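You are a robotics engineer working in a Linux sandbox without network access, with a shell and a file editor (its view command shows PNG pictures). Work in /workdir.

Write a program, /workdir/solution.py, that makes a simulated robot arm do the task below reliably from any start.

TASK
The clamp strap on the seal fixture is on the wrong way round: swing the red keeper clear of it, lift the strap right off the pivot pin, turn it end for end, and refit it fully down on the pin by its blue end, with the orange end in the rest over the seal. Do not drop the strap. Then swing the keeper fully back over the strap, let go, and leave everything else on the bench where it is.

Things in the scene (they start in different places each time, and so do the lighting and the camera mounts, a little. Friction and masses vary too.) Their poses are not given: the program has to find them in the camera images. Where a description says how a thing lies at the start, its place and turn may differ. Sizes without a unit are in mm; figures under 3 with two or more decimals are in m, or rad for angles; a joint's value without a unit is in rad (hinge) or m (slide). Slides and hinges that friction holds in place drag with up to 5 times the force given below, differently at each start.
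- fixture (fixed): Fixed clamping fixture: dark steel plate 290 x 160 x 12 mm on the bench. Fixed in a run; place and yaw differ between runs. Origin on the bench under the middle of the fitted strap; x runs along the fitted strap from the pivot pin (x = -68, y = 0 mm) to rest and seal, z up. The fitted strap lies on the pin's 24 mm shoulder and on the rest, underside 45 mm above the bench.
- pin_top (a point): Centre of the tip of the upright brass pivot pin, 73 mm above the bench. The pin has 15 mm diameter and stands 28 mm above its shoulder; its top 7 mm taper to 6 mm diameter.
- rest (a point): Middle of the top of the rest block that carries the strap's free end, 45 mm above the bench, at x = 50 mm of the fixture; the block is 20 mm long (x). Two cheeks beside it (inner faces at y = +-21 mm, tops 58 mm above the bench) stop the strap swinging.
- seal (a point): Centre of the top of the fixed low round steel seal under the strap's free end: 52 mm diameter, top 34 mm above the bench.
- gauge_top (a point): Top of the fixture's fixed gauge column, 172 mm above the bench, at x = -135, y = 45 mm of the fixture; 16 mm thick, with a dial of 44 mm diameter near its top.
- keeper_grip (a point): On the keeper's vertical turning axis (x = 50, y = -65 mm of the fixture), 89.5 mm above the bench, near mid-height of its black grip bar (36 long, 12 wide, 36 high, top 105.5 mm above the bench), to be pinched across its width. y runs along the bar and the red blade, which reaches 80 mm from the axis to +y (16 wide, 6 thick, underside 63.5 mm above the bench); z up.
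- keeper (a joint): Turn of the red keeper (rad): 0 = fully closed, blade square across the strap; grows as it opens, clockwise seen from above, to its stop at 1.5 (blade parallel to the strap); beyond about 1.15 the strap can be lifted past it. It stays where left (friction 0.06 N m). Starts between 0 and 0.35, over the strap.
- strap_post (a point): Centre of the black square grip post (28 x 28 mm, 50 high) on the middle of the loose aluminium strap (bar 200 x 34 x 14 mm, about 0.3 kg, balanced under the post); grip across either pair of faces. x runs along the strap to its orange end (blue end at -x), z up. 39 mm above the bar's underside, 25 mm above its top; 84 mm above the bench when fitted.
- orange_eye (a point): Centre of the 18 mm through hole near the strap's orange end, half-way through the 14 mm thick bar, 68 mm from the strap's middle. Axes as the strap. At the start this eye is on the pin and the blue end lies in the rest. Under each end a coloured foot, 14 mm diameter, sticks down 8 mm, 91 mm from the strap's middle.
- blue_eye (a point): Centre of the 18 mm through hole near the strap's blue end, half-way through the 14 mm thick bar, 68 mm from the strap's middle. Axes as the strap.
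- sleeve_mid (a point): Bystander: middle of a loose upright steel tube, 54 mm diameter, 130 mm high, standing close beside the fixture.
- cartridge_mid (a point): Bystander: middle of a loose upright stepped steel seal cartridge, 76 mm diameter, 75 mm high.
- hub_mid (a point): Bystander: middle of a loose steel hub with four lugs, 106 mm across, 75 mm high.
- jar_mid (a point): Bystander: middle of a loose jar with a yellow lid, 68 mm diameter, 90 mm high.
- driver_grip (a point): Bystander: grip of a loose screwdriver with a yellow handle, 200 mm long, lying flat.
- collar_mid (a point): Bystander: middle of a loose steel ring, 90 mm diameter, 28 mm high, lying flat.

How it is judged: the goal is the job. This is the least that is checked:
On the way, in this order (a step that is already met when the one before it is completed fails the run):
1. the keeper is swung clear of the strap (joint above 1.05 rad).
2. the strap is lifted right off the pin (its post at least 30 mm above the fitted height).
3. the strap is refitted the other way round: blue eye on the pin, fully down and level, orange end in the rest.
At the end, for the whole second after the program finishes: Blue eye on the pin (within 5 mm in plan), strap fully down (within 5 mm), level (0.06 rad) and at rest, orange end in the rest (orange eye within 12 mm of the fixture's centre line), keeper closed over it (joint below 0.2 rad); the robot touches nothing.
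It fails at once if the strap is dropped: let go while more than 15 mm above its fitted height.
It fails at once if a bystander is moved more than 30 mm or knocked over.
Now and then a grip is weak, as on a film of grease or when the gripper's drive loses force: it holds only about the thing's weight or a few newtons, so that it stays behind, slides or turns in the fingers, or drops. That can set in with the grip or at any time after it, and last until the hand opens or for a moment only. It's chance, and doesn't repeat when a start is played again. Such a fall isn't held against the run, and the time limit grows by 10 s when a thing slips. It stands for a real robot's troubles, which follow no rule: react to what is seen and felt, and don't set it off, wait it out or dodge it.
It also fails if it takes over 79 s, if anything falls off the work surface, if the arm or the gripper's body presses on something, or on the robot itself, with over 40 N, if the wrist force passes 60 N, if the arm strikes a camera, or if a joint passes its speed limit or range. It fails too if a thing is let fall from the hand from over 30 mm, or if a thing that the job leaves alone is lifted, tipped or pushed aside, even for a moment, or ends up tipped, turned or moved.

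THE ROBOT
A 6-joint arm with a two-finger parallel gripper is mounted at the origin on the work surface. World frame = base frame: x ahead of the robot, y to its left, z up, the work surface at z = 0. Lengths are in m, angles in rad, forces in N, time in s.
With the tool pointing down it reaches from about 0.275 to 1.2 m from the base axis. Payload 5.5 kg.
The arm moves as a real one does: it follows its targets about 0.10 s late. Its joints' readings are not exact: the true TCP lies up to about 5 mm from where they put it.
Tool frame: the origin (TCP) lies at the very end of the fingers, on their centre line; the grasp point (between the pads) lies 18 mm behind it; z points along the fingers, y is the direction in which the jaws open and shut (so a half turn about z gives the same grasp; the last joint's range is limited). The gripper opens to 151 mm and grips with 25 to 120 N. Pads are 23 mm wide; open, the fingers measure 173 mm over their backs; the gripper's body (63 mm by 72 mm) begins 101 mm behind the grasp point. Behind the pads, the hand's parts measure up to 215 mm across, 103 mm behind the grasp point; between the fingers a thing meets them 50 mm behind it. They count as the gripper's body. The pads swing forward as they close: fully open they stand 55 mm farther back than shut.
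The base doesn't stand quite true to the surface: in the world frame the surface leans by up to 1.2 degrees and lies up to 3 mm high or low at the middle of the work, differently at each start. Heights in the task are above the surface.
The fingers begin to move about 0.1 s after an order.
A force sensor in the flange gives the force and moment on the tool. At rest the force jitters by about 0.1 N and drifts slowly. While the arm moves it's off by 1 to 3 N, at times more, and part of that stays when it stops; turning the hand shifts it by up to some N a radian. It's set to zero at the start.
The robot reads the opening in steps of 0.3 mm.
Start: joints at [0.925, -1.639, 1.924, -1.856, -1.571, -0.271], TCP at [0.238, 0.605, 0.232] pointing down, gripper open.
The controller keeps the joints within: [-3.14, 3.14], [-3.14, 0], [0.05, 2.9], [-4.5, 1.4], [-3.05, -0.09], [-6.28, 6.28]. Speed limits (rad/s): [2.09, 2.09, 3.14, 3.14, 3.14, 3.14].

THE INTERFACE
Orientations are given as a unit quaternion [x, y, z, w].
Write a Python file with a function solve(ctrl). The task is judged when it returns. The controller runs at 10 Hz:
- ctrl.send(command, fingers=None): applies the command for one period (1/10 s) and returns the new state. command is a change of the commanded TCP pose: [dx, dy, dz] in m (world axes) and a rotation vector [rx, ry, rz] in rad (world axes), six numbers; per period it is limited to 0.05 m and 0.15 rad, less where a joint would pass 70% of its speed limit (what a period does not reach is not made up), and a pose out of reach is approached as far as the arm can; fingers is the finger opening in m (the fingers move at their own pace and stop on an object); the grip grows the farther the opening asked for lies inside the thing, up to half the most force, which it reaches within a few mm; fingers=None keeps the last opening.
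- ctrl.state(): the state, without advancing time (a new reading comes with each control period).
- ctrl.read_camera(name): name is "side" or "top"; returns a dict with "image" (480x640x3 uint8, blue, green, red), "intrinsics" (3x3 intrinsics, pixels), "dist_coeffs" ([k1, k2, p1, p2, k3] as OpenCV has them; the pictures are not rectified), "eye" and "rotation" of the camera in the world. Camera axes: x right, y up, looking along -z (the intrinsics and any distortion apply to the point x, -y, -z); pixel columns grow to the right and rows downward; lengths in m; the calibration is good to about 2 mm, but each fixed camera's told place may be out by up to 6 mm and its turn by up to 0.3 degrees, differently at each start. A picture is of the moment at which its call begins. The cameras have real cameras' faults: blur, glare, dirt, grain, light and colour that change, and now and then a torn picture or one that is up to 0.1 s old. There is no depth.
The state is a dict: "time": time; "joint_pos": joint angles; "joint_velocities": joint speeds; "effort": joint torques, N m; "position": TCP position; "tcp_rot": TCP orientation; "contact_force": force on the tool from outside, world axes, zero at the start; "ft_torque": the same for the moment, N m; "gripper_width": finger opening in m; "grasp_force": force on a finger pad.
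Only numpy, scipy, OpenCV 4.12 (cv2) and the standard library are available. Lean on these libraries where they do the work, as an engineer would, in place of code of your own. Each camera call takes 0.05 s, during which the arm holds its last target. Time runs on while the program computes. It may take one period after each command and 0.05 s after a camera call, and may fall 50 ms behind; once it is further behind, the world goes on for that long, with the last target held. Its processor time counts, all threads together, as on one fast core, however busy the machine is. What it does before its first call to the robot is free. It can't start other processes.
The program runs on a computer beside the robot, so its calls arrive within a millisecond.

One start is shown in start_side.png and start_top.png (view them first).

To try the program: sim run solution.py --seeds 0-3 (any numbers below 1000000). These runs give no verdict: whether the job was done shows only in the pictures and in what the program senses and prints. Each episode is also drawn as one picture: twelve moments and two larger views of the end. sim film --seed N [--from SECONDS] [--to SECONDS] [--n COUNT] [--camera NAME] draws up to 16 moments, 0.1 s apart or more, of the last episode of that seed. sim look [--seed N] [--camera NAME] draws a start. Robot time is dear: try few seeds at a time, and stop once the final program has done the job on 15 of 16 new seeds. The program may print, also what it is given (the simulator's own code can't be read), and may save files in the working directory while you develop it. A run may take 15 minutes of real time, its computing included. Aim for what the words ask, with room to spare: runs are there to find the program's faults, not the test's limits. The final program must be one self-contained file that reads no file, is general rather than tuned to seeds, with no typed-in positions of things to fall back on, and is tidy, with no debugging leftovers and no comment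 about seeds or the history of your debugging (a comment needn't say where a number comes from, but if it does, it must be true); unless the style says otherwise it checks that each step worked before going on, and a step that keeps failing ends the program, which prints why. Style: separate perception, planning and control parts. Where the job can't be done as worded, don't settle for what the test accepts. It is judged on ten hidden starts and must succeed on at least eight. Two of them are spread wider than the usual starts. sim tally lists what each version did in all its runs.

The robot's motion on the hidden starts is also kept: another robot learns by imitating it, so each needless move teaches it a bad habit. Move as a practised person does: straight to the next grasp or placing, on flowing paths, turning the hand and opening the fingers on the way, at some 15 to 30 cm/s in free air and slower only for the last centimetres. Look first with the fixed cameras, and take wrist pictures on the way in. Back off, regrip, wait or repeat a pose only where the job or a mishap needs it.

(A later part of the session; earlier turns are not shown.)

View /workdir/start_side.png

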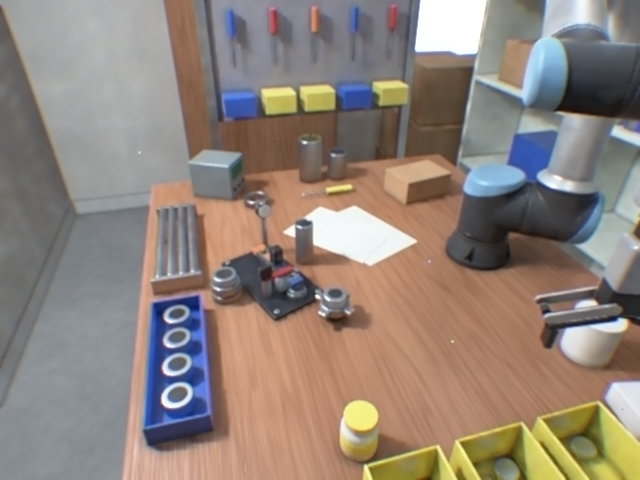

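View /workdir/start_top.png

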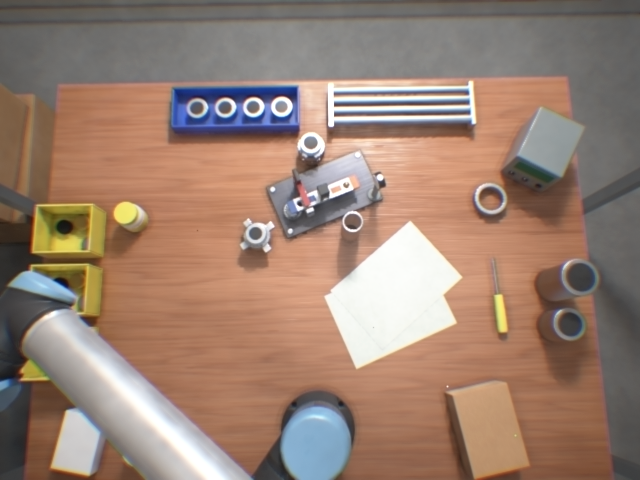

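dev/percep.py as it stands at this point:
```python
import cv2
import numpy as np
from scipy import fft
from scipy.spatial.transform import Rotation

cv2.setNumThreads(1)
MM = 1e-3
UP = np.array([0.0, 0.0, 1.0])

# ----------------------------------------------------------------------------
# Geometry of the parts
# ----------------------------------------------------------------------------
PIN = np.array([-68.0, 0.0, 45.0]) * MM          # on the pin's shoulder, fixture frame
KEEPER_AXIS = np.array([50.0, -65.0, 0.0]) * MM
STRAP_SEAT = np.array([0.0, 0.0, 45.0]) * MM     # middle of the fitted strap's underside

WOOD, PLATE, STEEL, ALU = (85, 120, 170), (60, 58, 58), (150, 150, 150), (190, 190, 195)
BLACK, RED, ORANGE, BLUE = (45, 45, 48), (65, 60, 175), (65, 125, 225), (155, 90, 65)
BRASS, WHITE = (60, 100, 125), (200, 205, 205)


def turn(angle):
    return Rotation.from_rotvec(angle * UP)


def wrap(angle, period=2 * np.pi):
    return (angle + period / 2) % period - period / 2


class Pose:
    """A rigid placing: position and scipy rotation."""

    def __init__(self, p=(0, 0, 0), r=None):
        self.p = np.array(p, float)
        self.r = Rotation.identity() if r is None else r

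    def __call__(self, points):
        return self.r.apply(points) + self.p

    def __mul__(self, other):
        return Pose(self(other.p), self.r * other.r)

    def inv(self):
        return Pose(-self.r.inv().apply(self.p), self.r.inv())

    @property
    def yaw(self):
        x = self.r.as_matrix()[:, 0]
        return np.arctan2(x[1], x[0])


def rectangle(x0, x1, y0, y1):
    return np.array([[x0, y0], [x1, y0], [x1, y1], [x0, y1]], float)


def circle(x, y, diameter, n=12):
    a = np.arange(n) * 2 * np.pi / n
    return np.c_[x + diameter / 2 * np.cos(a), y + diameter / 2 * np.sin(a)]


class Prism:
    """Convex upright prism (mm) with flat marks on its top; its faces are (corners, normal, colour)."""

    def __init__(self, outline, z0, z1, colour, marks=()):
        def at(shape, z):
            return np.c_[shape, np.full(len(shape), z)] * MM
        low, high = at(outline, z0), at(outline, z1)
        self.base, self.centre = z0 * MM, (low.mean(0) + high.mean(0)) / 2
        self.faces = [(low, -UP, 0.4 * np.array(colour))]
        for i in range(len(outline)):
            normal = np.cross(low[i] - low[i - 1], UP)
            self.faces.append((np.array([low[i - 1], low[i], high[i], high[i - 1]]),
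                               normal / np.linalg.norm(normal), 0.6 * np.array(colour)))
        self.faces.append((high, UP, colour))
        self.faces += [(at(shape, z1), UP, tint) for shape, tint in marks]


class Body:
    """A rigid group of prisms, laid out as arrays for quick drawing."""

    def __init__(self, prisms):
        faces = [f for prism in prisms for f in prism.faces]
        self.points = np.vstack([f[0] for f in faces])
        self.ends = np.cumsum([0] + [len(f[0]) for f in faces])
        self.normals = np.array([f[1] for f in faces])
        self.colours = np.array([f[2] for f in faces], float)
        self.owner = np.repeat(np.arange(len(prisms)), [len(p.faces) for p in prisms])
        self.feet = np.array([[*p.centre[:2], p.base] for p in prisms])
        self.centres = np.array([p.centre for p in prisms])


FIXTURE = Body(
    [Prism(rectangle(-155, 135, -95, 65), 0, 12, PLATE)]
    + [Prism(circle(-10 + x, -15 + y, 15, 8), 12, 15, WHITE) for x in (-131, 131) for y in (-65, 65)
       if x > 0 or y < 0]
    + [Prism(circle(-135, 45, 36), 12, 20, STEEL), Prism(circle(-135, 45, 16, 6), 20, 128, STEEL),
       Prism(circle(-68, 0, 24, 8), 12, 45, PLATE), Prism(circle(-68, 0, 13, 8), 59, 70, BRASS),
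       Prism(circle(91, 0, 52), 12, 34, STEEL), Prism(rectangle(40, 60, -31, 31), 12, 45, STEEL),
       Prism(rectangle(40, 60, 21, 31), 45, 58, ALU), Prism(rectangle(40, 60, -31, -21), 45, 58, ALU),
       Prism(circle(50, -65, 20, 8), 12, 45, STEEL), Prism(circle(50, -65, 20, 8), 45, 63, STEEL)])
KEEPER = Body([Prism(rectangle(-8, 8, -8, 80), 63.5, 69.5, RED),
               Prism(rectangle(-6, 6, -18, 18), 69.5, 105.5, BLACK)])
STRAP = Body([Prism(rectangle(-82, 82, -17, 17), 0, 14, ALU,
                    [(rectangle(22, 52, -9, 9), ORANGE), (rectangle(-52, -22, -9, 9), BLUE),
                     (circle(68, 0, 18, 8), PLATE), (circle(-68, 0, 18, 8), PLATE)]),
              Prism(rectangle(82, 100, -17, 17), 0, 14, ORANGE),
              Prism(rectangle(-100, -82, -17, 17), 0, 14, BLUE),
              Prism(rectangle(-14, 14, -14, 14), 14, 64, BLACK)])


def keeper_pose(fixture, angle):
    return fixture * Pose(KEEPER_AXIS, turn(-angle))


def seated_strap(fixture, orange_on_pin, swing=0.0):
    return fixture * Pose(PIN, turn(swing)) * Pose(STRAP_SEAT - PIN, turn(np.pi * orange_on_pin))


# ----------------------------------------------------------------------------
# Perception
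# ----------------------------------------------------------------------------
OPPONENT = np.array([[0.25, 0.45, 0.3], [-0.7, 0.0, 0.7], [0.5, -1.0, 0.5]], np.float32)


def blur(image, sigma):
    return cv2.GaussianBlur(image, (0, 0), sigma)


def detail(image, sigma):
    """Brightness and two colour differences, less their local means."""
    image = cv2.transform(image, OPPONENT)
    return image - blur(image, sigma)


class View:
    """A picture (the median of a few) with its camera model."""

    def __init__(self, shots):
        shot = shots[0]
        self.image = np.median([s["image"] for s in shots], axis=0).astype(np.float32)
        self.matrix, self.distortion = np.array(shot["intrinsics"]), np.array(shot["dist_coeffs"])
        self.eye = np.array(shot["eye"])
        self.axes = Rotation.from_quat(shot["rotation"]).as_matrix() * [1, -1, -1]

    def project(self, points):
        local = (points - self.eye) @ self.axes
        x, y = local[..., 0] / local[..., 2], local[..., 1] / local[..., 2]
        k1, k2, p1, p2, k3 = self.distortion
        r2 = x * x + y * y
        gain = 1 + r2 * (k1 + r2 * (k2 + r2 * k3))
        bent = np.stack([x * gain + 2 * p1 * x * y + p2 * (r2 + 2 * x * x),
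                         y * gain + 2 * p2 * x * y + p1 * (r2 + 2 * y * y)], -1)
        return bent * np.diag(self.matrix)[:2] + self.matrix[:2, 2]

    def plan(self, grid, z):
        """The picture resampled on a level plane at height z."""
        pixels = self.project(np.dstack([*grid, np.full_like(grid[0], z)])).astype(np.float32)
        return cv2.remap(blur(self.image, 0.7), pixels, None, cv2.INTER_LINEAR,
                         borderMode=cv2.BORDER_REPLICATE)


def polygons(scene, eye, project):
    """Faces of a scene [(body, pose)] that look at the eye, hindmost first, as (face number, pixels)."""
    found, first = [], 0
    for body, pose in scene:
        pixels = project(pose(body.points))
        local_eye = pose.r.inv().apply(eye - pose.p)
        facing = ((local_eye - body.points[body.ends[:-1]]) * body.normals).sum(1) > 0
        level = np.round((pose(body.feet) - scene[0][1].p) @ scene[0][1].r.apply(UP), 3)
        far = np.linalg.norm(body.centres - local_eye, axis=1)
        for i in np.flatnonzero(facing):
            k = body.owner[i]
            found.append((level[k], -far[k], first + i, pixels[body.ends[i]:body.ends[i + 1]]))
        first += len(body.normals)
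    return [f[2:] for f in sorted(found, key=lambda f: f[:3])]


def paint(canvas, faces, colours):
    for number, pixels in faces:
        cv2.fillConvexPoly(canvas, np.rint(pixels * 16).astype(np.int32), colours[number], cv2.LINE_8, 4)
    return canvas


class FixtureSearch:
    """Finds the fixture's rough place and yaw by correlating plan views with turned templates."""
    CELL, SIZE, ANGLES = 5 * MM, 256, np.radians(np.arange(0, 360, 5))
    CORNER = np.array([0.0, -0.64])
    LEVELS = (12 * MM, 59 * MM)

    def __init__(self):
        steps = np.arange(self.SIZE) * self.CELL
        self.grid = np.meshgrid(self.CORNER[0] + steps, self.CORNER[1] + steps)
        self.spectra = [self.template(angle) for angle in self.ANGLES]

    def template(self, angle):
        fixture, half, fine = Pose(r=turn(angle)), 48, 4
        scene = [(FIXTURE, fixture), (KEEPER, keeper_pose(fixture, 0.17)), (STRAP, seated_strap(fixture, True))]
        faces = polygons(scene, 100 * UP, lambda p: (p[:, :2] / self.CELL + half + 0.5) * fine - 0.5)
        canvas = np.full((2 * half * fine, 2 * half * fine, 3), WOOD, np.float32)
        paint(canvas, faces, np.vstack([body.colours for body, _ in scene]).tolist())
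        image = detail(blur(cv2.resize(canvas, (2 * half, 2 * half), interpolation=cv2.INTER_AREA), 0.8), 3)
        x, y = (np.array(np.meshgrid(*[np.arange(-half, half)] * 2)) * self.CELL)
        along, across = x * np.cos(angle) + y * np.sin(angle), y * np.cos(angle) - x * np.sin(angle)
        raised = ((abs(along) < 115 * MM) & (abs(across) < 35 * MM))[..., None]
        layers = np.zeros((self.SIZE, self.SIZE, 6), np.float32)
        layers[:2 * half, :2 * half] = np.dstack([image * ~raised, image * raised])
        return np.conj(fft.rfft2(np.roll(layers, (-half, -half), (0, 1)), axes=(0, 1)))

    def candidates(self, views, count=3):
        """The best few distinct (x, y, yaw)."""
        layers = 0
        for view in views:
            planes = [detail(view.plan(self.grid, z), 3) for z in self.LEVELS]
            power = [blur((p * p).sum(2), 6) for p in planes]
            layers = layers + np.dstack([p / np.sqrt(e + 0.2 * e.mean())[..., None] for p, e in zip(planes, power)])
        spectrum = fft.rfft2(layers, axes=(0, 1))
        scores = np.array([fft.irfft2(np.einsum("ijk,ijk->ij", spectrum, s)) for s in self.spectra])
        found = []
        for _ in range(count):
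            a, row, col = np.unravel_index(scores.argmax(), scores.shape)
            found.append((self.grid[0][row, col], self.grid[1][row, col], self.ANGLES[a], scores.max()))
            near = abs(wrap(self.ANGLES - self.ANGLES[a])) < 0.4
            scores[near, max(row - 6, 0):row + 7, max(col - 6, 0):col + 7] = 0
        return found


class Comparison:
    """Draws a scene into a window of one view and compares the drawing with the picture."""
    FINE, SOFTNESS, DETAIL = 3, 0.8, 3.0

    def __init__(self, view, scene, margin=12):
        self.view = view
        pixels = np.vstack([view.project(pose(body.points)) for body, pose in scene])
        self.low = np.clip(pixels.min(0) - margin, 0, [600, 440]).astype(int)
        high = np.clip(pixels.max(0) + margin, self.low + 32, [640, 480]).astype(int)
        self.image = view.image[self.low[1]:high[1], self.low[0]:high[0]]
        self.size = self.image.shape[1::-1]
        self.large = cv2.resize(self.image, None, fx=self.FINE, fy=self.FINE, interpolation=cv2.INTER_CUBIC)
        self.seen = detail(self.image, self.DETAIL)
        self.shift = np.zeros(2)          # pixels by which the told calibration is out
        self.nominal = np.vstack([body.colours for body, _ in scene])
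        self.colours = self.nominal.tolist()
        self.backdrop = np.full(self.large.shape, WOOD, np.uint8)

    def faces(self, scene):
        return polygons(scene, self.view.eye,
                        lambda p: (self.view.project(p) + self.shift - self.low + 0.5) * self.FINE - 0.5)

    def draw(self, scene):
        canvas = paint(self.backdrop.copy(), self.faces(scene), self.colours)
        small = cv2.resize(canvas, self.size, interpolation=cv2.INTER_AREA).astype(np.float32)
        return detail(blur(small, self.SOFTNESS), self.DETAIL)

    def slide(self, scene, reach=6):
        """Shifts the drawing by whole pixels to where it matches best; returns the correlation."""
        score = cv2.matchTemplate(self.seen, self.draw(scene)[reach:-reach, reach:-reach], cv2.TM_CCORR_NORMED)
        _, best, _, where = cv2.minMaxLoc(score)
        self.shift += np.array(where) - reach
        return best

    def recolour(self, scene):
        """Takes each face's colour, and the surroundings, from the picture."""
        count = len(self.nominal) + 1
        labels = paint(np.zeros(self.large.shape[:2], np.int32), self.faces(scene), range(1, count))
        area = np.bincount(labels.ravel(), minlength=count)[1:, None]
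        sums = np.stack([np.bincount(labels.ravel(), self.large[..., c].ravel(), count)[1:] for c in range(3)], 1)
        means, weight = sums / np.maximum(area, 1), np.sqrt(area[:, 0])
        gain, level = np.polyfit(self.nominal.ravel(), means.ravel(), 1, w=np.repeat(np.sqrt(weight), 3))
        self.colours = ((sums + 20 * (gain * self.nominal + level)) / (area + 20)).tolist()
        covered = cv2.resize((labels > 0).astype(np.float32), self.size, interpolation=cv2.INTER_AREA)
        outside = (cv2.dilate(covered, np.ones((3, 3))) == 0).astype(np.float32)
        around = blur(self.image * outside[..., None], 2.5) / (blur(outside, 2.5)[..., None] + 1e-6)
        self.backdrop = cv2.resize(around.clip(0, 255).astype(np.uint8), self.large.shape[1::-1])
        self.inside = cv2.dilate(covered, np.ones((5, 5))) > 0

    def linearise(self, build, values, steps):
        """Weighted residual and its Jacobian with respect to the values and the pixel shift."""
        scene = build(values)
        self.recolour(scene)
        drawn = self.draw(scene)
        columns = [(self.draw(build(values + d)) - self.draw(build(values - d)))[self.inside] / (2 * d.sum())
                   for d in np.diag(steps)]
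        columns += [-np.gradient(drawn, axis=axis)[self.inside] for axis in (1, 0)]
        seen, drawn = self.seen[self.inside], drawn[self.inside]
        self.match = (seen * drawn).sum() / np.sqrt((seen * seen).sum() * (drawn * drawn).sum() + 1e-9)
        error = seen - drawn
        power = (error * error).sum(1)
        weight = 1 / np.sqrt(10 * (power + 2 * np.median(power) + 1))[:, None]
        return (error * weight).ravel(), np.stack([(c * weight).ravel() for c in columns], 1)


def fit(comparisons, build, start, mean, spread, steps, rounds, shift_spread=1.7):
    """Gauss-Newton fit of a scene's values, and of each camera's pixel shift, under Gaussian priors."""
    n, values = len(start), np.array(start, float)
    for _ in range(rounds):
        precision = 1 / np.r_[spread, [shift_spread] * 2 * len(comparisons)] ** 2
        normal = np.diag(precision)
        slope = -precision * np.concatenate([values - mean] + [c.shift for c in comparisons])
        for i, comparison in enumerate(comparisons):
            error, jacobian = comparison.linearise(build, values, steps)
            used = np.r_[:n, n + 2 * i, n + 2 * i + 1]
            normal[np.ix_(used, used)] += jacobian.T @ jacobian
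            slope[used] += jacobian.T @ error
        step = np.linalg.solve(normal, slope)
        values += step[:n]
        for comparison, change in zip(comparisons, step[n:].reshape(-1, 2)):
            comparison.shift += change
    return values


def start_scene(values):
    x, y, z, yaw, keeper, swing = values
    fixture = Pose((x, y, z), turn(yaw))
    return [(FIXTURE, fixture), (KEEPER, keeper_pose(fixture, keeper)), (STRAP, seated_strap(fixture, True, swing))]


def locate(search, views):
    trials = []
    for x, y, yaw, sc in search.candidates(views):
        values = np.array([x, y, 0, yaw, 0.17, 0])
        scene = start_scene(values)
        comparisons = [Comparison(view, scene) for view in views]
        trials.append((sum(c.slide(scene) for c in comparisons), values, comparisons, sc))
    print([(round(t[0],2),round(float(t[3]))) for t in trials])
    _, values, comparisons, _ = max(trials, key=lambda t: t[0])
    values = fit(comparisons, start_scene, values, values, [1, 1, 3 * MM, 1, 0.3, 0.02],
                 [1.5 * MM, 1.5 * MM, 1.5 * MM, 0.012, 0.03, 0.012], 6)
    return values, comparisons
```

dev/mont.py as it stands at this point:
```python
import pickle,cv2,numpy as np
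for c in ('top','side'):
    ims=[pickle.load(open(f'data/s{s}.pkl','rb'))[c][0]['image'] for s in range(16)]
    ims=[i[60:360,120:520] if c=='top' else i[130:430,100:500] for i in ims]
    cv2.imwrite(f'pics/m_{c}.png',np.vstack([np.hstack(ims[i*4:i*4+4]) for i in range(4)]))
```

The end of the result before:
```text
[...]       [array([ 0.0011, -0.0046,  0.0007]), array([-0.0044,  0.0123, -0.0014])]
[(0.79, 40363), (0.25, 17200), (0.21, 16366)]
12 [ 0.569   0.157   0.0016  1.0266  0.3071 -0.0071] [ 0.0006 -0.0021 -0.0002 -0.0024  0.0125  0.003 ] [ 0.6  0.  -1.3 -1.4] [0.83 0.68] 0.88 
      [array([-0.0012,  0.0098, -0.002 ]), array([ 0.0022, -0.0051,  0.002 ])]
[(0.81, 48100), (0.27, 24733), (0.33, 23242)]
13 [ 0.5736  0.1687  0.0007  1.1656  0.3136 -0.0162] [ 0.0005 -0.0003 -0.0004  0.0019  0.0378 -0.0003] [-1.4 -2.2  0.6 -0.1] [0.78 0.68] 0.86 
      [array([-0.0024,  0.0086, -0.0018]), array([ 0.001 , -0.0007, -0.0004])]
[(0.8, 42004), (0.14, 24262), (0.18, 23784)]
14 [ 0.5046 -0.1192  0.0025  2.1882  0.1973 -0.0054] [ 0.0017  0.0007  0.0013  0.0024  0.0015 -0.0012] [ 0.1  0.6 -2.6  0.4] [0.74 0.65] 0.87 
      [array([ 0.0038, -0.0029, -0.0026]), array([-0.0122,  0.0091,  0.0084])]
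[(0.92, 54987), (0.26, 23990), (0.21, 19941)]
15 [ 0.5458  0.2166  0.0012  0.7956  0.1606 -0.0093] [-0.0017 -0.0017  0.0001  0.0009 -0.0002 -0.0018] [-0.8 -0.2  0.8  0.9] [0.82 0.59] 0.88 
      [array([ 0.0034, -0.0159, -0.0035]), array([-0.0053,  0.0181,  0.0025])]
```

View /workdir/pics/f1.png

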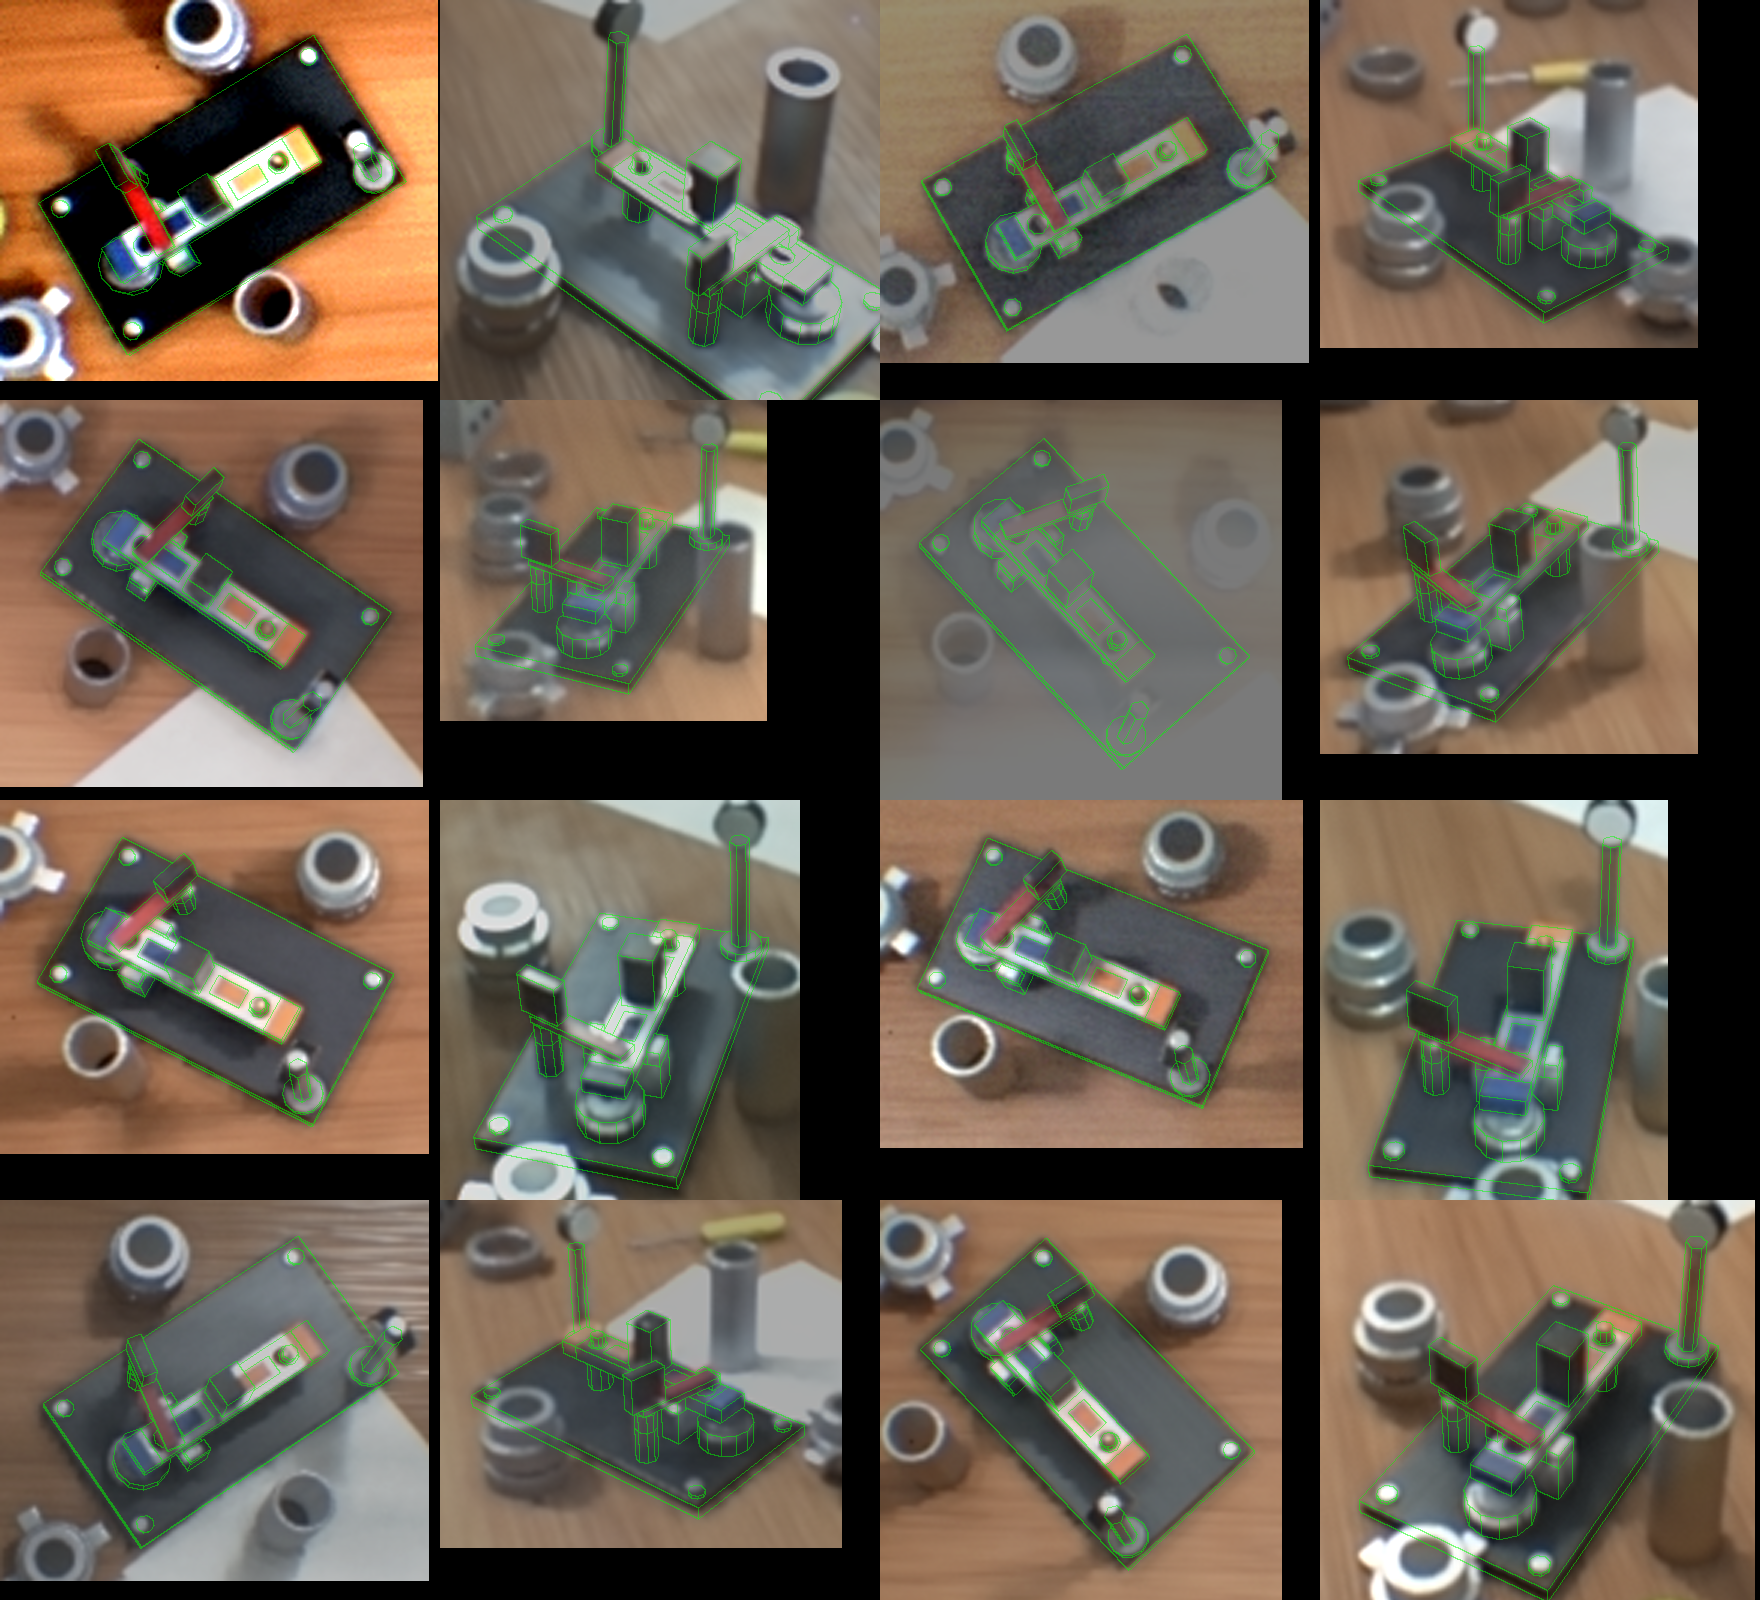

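```bash
cd /workdir; python3 - <<'E'
s=open('dev/percep.py').read()
s=s[:s.index('def start_scene')]
s+='''def triangulate(comparisons, anchor, height_spread=3.5 * MM, shift_spread=1.7):
    """The move of a scene, drawn around the anchor, that best explains the cameras' pixel shifts."""
    rows, wanted = [UP / height_spread], [0.0]
    for c in comparisons:
        slopes = (c.view.project(anchor + np.eye(3) * MM) - c.view.project(anchor)).T / MM
        rows += list(slopes / shift_spread)
        wanted += list(c.shift / shift_spread)
    return np.linalg.lstsq(np.array(rows), np.array(wanted), rcond=None)[0]


def locate(search, views):
    def build(place, values):
        yaw, lean_x, lean_y, keeper = values
        fixture = Pose(place, Rotation.from_rotvec([lean_x, lean_y, 0]) * turn(yaw))
        return [(FIXTURE, fixture), (KEEPER, keeper_pose(fixture, keeper)), (STRAP, seated_strap(fixture, True))]

    trials = []
    for x, y, yaw, sc in search.candidates(views):
        place, values = np.array([x, y, 0]), np.array([yaw, 0, 0, 0.17])
        scene = build(place, values)
        comparisons = [Comparison(view, scene) for view in views]
        trials.append((sum(c.slide(scene) for c in comparisons), place, values, comparisons))
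    _, place, mean, comparisons = max(trials, key=lambda t: t[0])
    values = mean
    for rounds in ROUNDS:
        values = fit(comparisons, lambda v: build(place, v), values, mean, [1, 0.01, 0.01, 0.3],
                     [0.015, 0.02, 0.02, 0.04], rounds, 30)
        anchor = place + STRAP_SEAT
        move = triangulate(comparisons, anchor)
        for c in comparisons:
            c.shift -= c.view.project(anchor + move) - c.view.project(anchor)
        place = place + move
    return build(place, values)[0][1], values, comparisons
ROUNDS=(3,5)
'''
s=s.replace("rows, wanted = [UP / height_spread], [0.0]","rows, wanted = [UP / height_spread], [(STRAP_SEAT[2] - anchor[2]) / height_spread]")
s=s.replace("step = np.linalg.solve(normal, slope)","step = 1.5 * np.linalg.solve(normal, slope)")
open('dev/percep.py','w').write(s)
E
cat > dev/tp2.py <<'E'
import sys,pickle,time; sys.path.insert(0,'dev')
import percep
from percep import *
np.set_printoptions(precision=4,suppress=True,linewidth=160)
S=FixtureSearch(); tiles=[]
for s in range(16):
    d=pickle.load(open(f'data/s{s}.pkl','rb')); t=time.process_time()
    V=[View(d[c][:3]) for c in ('top','side')]
    percep.ROUNDS=(3,5); f,v,C=locate(S,V); t=time.process_time()-t
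    percep.ROUNDS=(10,15); f2,v2,C=locate(S,V)
    print(s,f2.p,v2,f2.p-f.p,v2-v,np.round([c.shift for c in C],1).ravel(),np.round([c.match for c in C],2),round(t,2))
E
OMP_NUM_THREADS=1 python3 dev/tp2.py
cat dev/percep.py > dev/e1.py; cat >> dev/e1.py <<'E'
np.set_printoptions(precision=2,suppress=True,linewidth=160)
def solve(ctrl):
    S=FixtureSearch()
    V=[View([ctrl.read_camera(c) for _ in range(3)]) for c in ('top','side')]
    f,v,C=locate(S,V); s=ctrl.state(); print(f.p*1e3,v,s['time'])
    p=s['position'].copy(); R=Rotation.from_quat(s['tcp_rot']); y=R.as_matrix()[:,1]; yaw=np.arctan2(y[1],y[0])
    Rf=turn(f.yaw)
    def log(s): print('%.1f'%s['time'],'cmd',Rf.inv().apply(p-f.p)*1e3,'pos',Rf.inv().apply(s['position']-f.p)*1e3,'F',Rf.inv().apply(s['contact_force']),'T',Rf.inv().apply(s['ft_torque'])*10,'w %.1f g %.1f'%(s['gripper_width']*1e3,s['grasp_force']))
    def go(q,dy,T,w,every=3):
        nonlocal p,yaw
        d=q-p; n=int(T*10); u=np.linspace(0,1,n+1); u=np.diff(u**3*(10-15*u+6*u*u))
        for i,a in enumerate(u):
            p=p+a*d; s=ctrl.send([*(a*d),0,0,a*dy],w)
            if i%every==0: log(s)
        yaw+=dy
    go(f(KEEPER_AXIS+[0,0,.15]),wrap(f.yaw-v[3]-yaw,np.pi),3,.045)
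    go(f(KEEPER_AXIS+[0,0,.083]),0,1,.045)
    go(p,0,.4,.045,1)
    w=.034
    while w>.009:
        w-=.001; s=ctrl.send([0]*6,w); log(s)
        if np.linalg.norm(s['contact_force'])>15: break
    go(p,0,.4,w,1)
    F=s['contact_force']*[1,1,0]; d=F/np.linalg.norm(F)*.0003
    for i in range(8):
        p=p+d; log(ctrl.send([*d,0,0,0],w))
    import pickle; pickle.dump([ctrl.read_camera(c) for c in ('top','side')],open('/workdir/dev/o.pkl','wb'))
    go(p,0,.8,.04,1)
E
sim run dev/e1.py --seeds 7
```

```text
0 [0.535  0.0477 0.0003] [2.3323 0.0076 0.009  0.1955] [ 0.0001  0.     -0.    ] [ 0.0003  0.0005 -0.0005  0.0008] [-0.6  1.3 -1.3 -0.5] [0.82 0.62] 0.9
1 [ 0.5503 -0.0004  0.0002] [0.7491 0.0109 0.0023 0.1922] [ 0. -0.  0.] [-0.0005 -0.0006 -0.0004  0.0001] [ 0.4 -1.2  1.2  0.2] [0.8 0.7] 0.88
2 [ 0.6147 -0.0759 -0.002 ] [ 0.8777  0.0228 -0.0042  0.1132] [-0. -0.  0.] [ 0.0004  0.0012 -0.     -0.0004] [0.9 0.1 0.1 1.6] [0.79 0.7 ] 0.78
3 [ 0.5535 -0.156  -0.0005] [ 1.7094  0.0075 -0.0198  0.2571] [-0.      0.0001 -0.    ] [ 0.0001  0.0006 -0.0001  0.0003] [ 0.3 -0.2  0.3  0.5] [0.81 0.72] 0.86
4 [ 0.5868 -0.0653 -0.0018] [0.8559 0.0035 0.0136 0.3219] [ 0.0001 -0.0001  0.    ] [ 0.0001 -0.0014 -0.0022  0.0041] [ 0.2  1.4 -1.2  1. ] [0.8  0.78] 0.93
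5 [ 0.5154 -0.0173 -0.0012] [ 1.2038  0.0235 -0.006   0.0295] [ 0.  0. -0.] [-0.0001  0.0001 -0.0004 -0.0006] [ 0.4  0.5 -0.3  0.8] [0.83 0.72] 0.95
6 [ 0.4858  0.0147 -0.001 ] [1.3593 0.0041 0.001  0.2429] [-0.      0.0001 -0.0001] [-0.0012 -0.0016 -0.0019 -0.0012] [ 0.5 -0.1  0.2  0.8] [0.82 0.68] 0.76
7 [0.5935 0.1835 0.0008] [ 1.1086  0.0123 -0.0085  0.2872] [ 0.  0. -0.] [ 0.0004  0.0006 -0.0008  0.0002] [-0.4 -0.1 -0.1 -0.5] [0.73 0.7 ] 0.85
8 [0.4171 0.2617 0.002 ] [2.0597 0.0025 0.0141 0.0515] [-0.0002 -0.0001  0.    ] [ 0.0004 -0.0013  0.0022 -0.0009] [-0.6 -0.9  0.6 -1.1] [0.84 0.55] 0.92
9 [ 0.5049 -0.1295 -0.0024] [2.0456 0.0042 0.006  0.0324] [ 0.  0. -0.] [0.     0.0007 0.0019 0.0017] [ 1.1 -0.2  0.4  2.2] [0.83 0.66] 0.87
10 [ 0.5565 -0.176  -0.002 ] [0.9739 0.0134 0.0105 0.1587] [ 0. -0. -0.] [-0.0002 -0.0008  0.0003  0.0002] [ 0.8  0.2 -0.1  1.7] [0.81 0.7 ] 1.27
11 [ 0.6    -0.0696 -0.0012] [ 0.7703 -0.0011 -0.0085  0.361 ] [-0.     -0.0001  0.    ] [-0.0025 -0.0015  0.0014 -0.0004] [-0.4  2.3 -2.2  0.3] [0.57 0.65] 0.84
12 [0.5707 0.153  0.0011] [ 1.0232 -0.0068 -0.0079  0.3289] [ 0.  0. -0.] [-0.0002  0.0003 -0.0008  0.0012] [-0.7  0.4 -0.5 -0.8] [0.83 0.68] 0.86
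13 [0.5753 0.172  0.0017] [1.1659 0.0124 0.0098 0.3571] [-0.  0. -0.] [ 0.0004  0.0006 -0.      0.0005] [-0.3 -1.5  1.2 -0.8] [0.77 0.67] 0.86
14 [ 0.5083 -0.1211 -0.0004] [ 2.1874 -0.0106 -0.0051  0.1936] [ 0.      0.0001 -0.    ] [-0.0004  0.0002  0.0001 -0.0012] [-0.4  1.6 -1.7 -0.1] [0.75 0.66] 0.93
15 [0.5459 0.2198 0.    ] [ 0.7974  0.0201 -0.0061  0.1712] [ 0.  0. -0.] [ 0.0008  0.0008  0.0002 -0.    ] [ 0.2 -0.3  0.3  0.1] [0.81 0.58] 1.01
seed 7: ran (11.03 s, 0.43 s of it while the program computed)
  peaks (forces smoothed over 0.04 s; joint_speed as a share of its limit): {'wrist_N': 23.36, 'joint_speed': 0.43}
  printed:
    [593.48 183.48   0.85] [ 1.11  0.01 -0.01  0.29] 0.7333
    0.8 cmd [218.39 506.01 231.14] pos [218.45 506.13 231.16] F [ 0.42  0.05 -0.12] T [ 0.12 -0.09  0.03] w 150.9 g 0.0
    1.1 cmd [215.18 495.24 229.62] pos [216.79 500.6  230.39] F [0.44 0.66 0.02] T [ 0.84 -0.22 -0.05] w 109.6 g 0.0
    1.4 cmd [203.67 456.69 224.19] pos [208.29 471.85 226.36] F [0.21 0.52 0.16] T [ 1.23 -0.38  0.09] w 56.5 g 0.0
    1.7 cmd [182.67 386.37 214.29] pos [190.44 411.48 217.89] F [-0.69  1.07  1.64] T [ 1.14 -0.51  0.12] w 45.1 g 0.0
    2.0 cmd [154.26 291.24 200.89] pos [164.33 323.34 205.49] F [ 0.94  0.2  -0.27] T [ 0.8  -0.45 -0.07] w 45.1 g 0.0
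    2.3 cmd [122.57 185.12 185.95] pos [133.39 219.44 190.86] F [ 1.35  2.41 -0.83] T [ 0.4  -0.38 -0.14] w 45.1 g 0.0
    2.6 cmd [ 92.54  84.57 171.79] pos [102.33 115.73 176.25] F [0.05 2.01 0.09] T [-0.07 -0.14 -0.08] w 45.1 g 0.0
    2.9 cmd [ 68.72   4.78 160.55] pos [ 75.95  28.15 163.88] F [-0.18  2.9  -0.14] T [-0.53  0.14 -0.13] w 45.1 g 0.0
    3.2 cmd [ 53.99 -44.54 153.61] pos [ 57.96 -31.46 155.52] F [-0.23  2.52 -0.13] T [-0.47  0.14 -0.3 ] w 45.1 g 0.0
    3.5 cmd [ 48.39 -63.28 150.97] pos [ 49.5  -59.51 151.46] F [0.2  2.77 0.53] T [-0.17  0.26 -0.1 ] w 45.1 g 0.0
    3.8 cmd [ 47.95 -64.81 150.18] pos [ 47.95 -64.78 150.64] F [-0.46  3.75 -0.71] T [ 0.48  0.03 -0.16] w 45.1 g 0.0
    4.1 cmd [ 48.23 -64.84 129.49] pos [ 48.27 -65.01 139.03] F [-0.8   3.64  0.8 ] T [ 0.57 -0.09 -0.15] w 45.1 g 0.0
    4.4 cmd [ 48.71 -64.88  94.69] pos [ 48.56 -64.87 104.99] F [0.56 2.63 0.18] T [ 0.56 -0.08 -0.12] w 45.1 g 0.0
    4.7 cmd [ 48.86 -64.89  83.76] pos [ 48.73 -64.71  84.69] F [0.34 3.5  0.28] T [ 0.62  0.1  -0.1 ] w 45.1 g 0.0
    4.8 cmd [ 48.86 -64.89  83.76] pos [ 48.79 -64.8   83.81] F [0.01 3.42 0.69] T [ 0.71 -0.05 -0.12] w 45.1 g 0.0
    4.9 cmd [ 48.86 -64.89  83.76] pos [ 48.84 -64.86  83.73] F [-0.54  2.97  0.64] T [ 0.6   0.02 -0.16] w 45.1 g 0.0
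    5.0 cmd [ 48.86 -64.89  83.76] pos [ 48.85 -64.89  83.75] F [-0.1   3.23  0.67] T [ 0.58  0.03 -0.18] w 45.1 g 0.0
    5.1 cmd [ 48.86 -64.89  83.76] pos [ 48.86 -64.89  83.76] F [-0.21  3.21  0.72] T [ 0.59  0.01 -0.25] w 45.1 g 0.0
    5.2 cmd [ 48.86 -64.89  83.76] pos [ 48.86 -64.9   83.76] F [0.03 3.36 0.74] T [ 0.62 -0.01 -0.2 ] w 45.1 g 0.0
    5.3 cmd [ 48.86 -64.89  83.76] pos [ 48.86 -64.89  83.76] F [-0.26  3.48  0.96] T [ 0.77  0.09 -0.21] w 33.4 g 0.0
    5.4 cmd [ 48.86 -64.89  83.76] pos [ 48.86 -64.89  83.76] F [0.09 3.23 0.75] T [ 0.59 -0.09 -0.21] w 31.9 g 0.0
    5.5 cmd [ 48.86 -64.89  83.76] pos [ 48.86 -64.9   83.76] F [-0.23  3.3   1.06] T [ 0.71  0.04 -0.24] w 31.1 g 0.0
    5.6 cmd [ 48.86 -64.89  83.76] pos [ 48.86 -64.89  83.76] F [-0.04  3.42  0.68] T [ 0.7   0.05 -0.16] w 29.9 g 0.0
    5.7 cmd [ 48.86 -64.89  83.76] pos [ 48.86 -64.9   83.76] F [-0.29  3.3   1.  ] T [ 0.63  0.02 -0.13] w 29.0 g 0.0
    5.8 cmd [ 48.86 -64.89  83.76] pos [ 48.86 -64.9   83.76] F [0.04 3.42 0.6 ] T [ 0.61  0.08 -0.16] w 28.1 g 0.0
    5.9 cmd [ 48.86 -64.89  83.76] pos [ 48.86 -64.89  83.76] F [-0.24  3.39  0.77] T [ 0.73 -0.01 -0.31] w 27.0 g 0.0
    6.0 cmd [ 48.86 -64.89  83.76] pos [ 48.85 -64.89  83.76] F [-0.23  3.23  1.09] T [ 0.68  0.01 -0.26] w 26.1 g 0.0
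    6.1 cmd [ 48.86 -64.89  83.76] pos [ 48.86 -64.9   83.76] F [0.1  3.27 0.81] T [ 0.68 -0.04 -0.18] w 24.9 g 0.0
    6.2 cmd [ 48.86 -64.89  83.76] pos [ 48.86 -64.89  83.76] F [-0.09  3.49  0.82] T [ 0.57  0.04 -0.19] w 24.0 g 0.0
    6.3 cmd [ 48.86 -64.89  83.76] pos [ 48.86 -64.89  83.76] F [-0.03  3.28  0.72] T [ 0.69 -0.02 -0.02] w 23.1 g 0.0
    6.4 cmd [ 48.86 -64.89  83.76] pos [ 48.86 -64.9   83.76] F [-0.05  3.26  0.72] T [ 0.61  0.04 -0.21] w 22.0 g 0.0
    6.5 cmd [ 48.86 -64.89  83.76] pos [ 48.86 -64.9   83.76] F [-0.12  3.56  0.72] T [ 0.59 -0.03 -0.15] w 21.1 g 0.0
    6.6 cmd [ 48.86 -64.89  83.76] pos [ 48.86 -64.89  83.76] F [0.27 3.46 1.2 ] T [ 0.67 -0.01 -0.12] w 19.9 g 0.0
    6.7 cmd [ 48.86 -64.89  83.76] pos [ 48.86 -64.89  83.76] F [0.04 3.12 0.88] T [ 0.68  0.06 -0.19] w 19.0 g 0.0
    6.8 cmd [ 48.86 -64.89  83.76] pos [ 48.86 -64.89  83.76] F [0.27 3.33 0.33] T [ 0.68 -0.03 -0.17] w 17.9 g 0.0
    6.9 cmd [ 48.86 -64.89  83.76] pos [ 48.86 -64.89  83.76] F [-0.    3.13  0.71] T [ 0.76  0.12 -0.23] w 17.0 g 0.0
    7.0 cmd [ 48.86 -64.89  83.76] pos [ 48.86 -64.9   83.76] F [-0.01  3.67  1.02] T [ 0.65  0.09 -0.06] w 16.1 g 0.0
    7.1 cmd [ 48.86 -64.89  83.76] pos [ 48.86 -64.89  83.76] F [0.05 3.01 0.8 ] T [ 0.59 -0.06 -0.25] w 14.9 g 0.0
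    7.2 cmd [ 48.86 -64.89  83.76] pos [ 48.86 -64.9   83.76] F [0.08 3.55 0.7 ] T [ 0.7  -0.08 -0.19] w 14.1 g 0.0
    7.3 cmd [ 48.86 -64.89  83.76] pos [ 48.78 -64.87  83.76] F [-1.2   3.42  1.77] T [ 2.83  4.5  -0.2 ] w 12.9 g 0.7
    7.4 cmd [ 48.86 -64.89  83.76] pos [ 48.65 -64.85  83.82] F [-3.51  5.43  5.18] T [ 8.74 13.06 -0.35] w 12.3 g 7.5
    7.5 cmd [ 48.86 -64.89  83.76] pos [ 48.61 -64.85  83.9 ] F [-5.47  7.33  6.91] T [13.74 17.19 -0.32] w 11.4 g 18.0
    7.6 cmd [ 48.86 -64.89  83.76] pos [ 48.59 -64.85  83.99] F [-7.16  8.34  9.5 ] T [18.47 21.12 -0.29] w 10.8 g 29.1
    7.7 cmd [ 48.86 -64.89  83.76] pos [ 48.58 -64.87  84.09] F [-7.52  9.52 11.96] T [23.19 24.27 -0.34] w 10.3 g 42.2
    7.8 cmd [ 48.86 -64.89  83.76] pos [ 48.58 -64.86  84.09] F [-7.6   9.77 11.94] T [22.96 24.15 -0.22] w 10.3 g 42.2
    7.9 cmd [ 48.86 -64.89  83.76] pos [ 48.58 -64.87  84.09] F [-7.65  9.63 11.89] T [22.99 24.15 -0.45] w 10.3 g 42.2
    8.0 cmd [ 48.86 -64.89  83.76] pos [ 48.58 -64.87  84.09] F [-7.89  9.32 11.9 ] T [23.09 24.27 -0.4 ] w 10.3 g 42.2
    8.1 cmd [ 48.66 -64.67  83.76] pos [ 48.55 -64.85  84.1 ] F [-7.12  8.44 11.17] T [19.19 21.45 -0.25] w 10.3 g 42.1
    8.2 cmd [ 48.47 -64.44  83.76] pos [ 48.46 -64.82  84.12] F [-5.33  5.68  7.63] T [ 8.6  14.51 -0.15] w 10.3 g 41.8
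    8.3 cmd [ 48.27 -64.21  83.76] pos [ 48.38 -64.78  84.14] F [-3.35  2.71  4.84] T [-2.32  7.03 -0.26] w 10.3 g 41.6
    8.4 cmd [ 48.07 -63.98  83.76] pos [ 48.32 -64.72  84.16] F [-1.15  0.56  2.07] T [-12.37  -1.25  -0.28] w 10.3 g 41.4
    8.5 cmd [ 47.88 -63.76  83.76] pos [ 48.25 -64.66  84.18] F [ 0.95 -2.63 -0.83] T [-22.26  -9.43  -0.12] w 10.3 g 41.2
    8.6 cmd [ 47.68 -63.53  83.76] pos [ 48.19 -64.6   84.2 ] F [ 3.4  -5.51 -3.79] T [-32.11 -17.79  -0.23] w 10.3 g 41.0
    8.7 cmd [ 47.49 -63.3   83.76] pos [ 48.13 -64.54  84.22] F [ 5.23 -7.63 -6.79] T [-42.2  -26.07  -0.16] w 10.3 g 40.8
    8.8 cmd [ 47.29 -63.07  83.76] pos [ 48.07 -64.47  84.24] F [  8.02 -10.08  -9.81] T [-51.96 -34.4   -0.25] w 10.3 g 40.6
    9.0 cmd [ 47.29 -63.07  83.76] pos [ 48.02 -64.44  84.26] F [  9.45 -12.01 -11.51] T [-58.54 -40.25  -0.28] w 10.3 g 40.5
    9.1 cmd [ 47.29 -63.07  83.76] pos [ 47.35 -63.24  83.75] F [-0.01  3.37 -0.03] T [ 0.99  0.28 -0.15] w 24.6 g 0.0
    9.2 cmd [ 47.29 -63.07  83.76] pos [ 47.29 -63.08  83.74] F [0.26 3.47 0.2 ] T [ 0.52  0.07 -0.21] w 39.3 g 0.0
    9.3 cmd [ 47.29 -63.07  83.76] pos [ 47.29 -63.08  83.76] F [-0.02  3.21 -0.18] T [ 0.54 -0.03 -0.23] w 40.1 g 0.0
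    9.4 cmd [ 47.29 -63.07  83.76] pos [ 47.3  -63.07  83.76] F [-0.16  3.51 -0.22] T [ 0.56 -0.05 -0.2 ] w 40.1 g 0.0
    9.5 cmd [ 47.29 -63.07  83.76] pos [ 47.29 -63.07  83.76] F [ 0.42  3.4  -0.1 ] T [ 0.49 -0.05 -0.17] w 40.1 g 0.0
    9.6 cmd [ 47.29 -63.07  83.76] pos [ 47.29 -63.07  83.76] F [0.15 3.32 0.19] T [ 0.44 -0.08 -0.23] w 40.1 g 0.0
    9.7 cmd [ 47.29 -63.07  83.76] pos [ 47.29 -63.07  83.76] F [0.4  3.31 0.02] T [ 0.62 -0.14 -0.3 ] w 40.1 g 0.0
seed 7 drawn, picture: /workdir/pics/film_17_7.png
1 run
```

View /workdir/pics/film_17_7.png

```bash
cd /workdir; python3 -c "
import pickle,cv2,numpy as np
d=pickle.load(open('dev/o.pkl','rb'));cv2.imwrite('pics/z.png',np.hstack([cv2.resize(d[0]['image'][40:340,100:420],None,fx=3,fy=3,interpolation=2),cv2.resize(d[1]['image'][120:420,130:450],None,fx=3,fy=3,interpolation=2)]))"
```

View /workdir/pics/z.png

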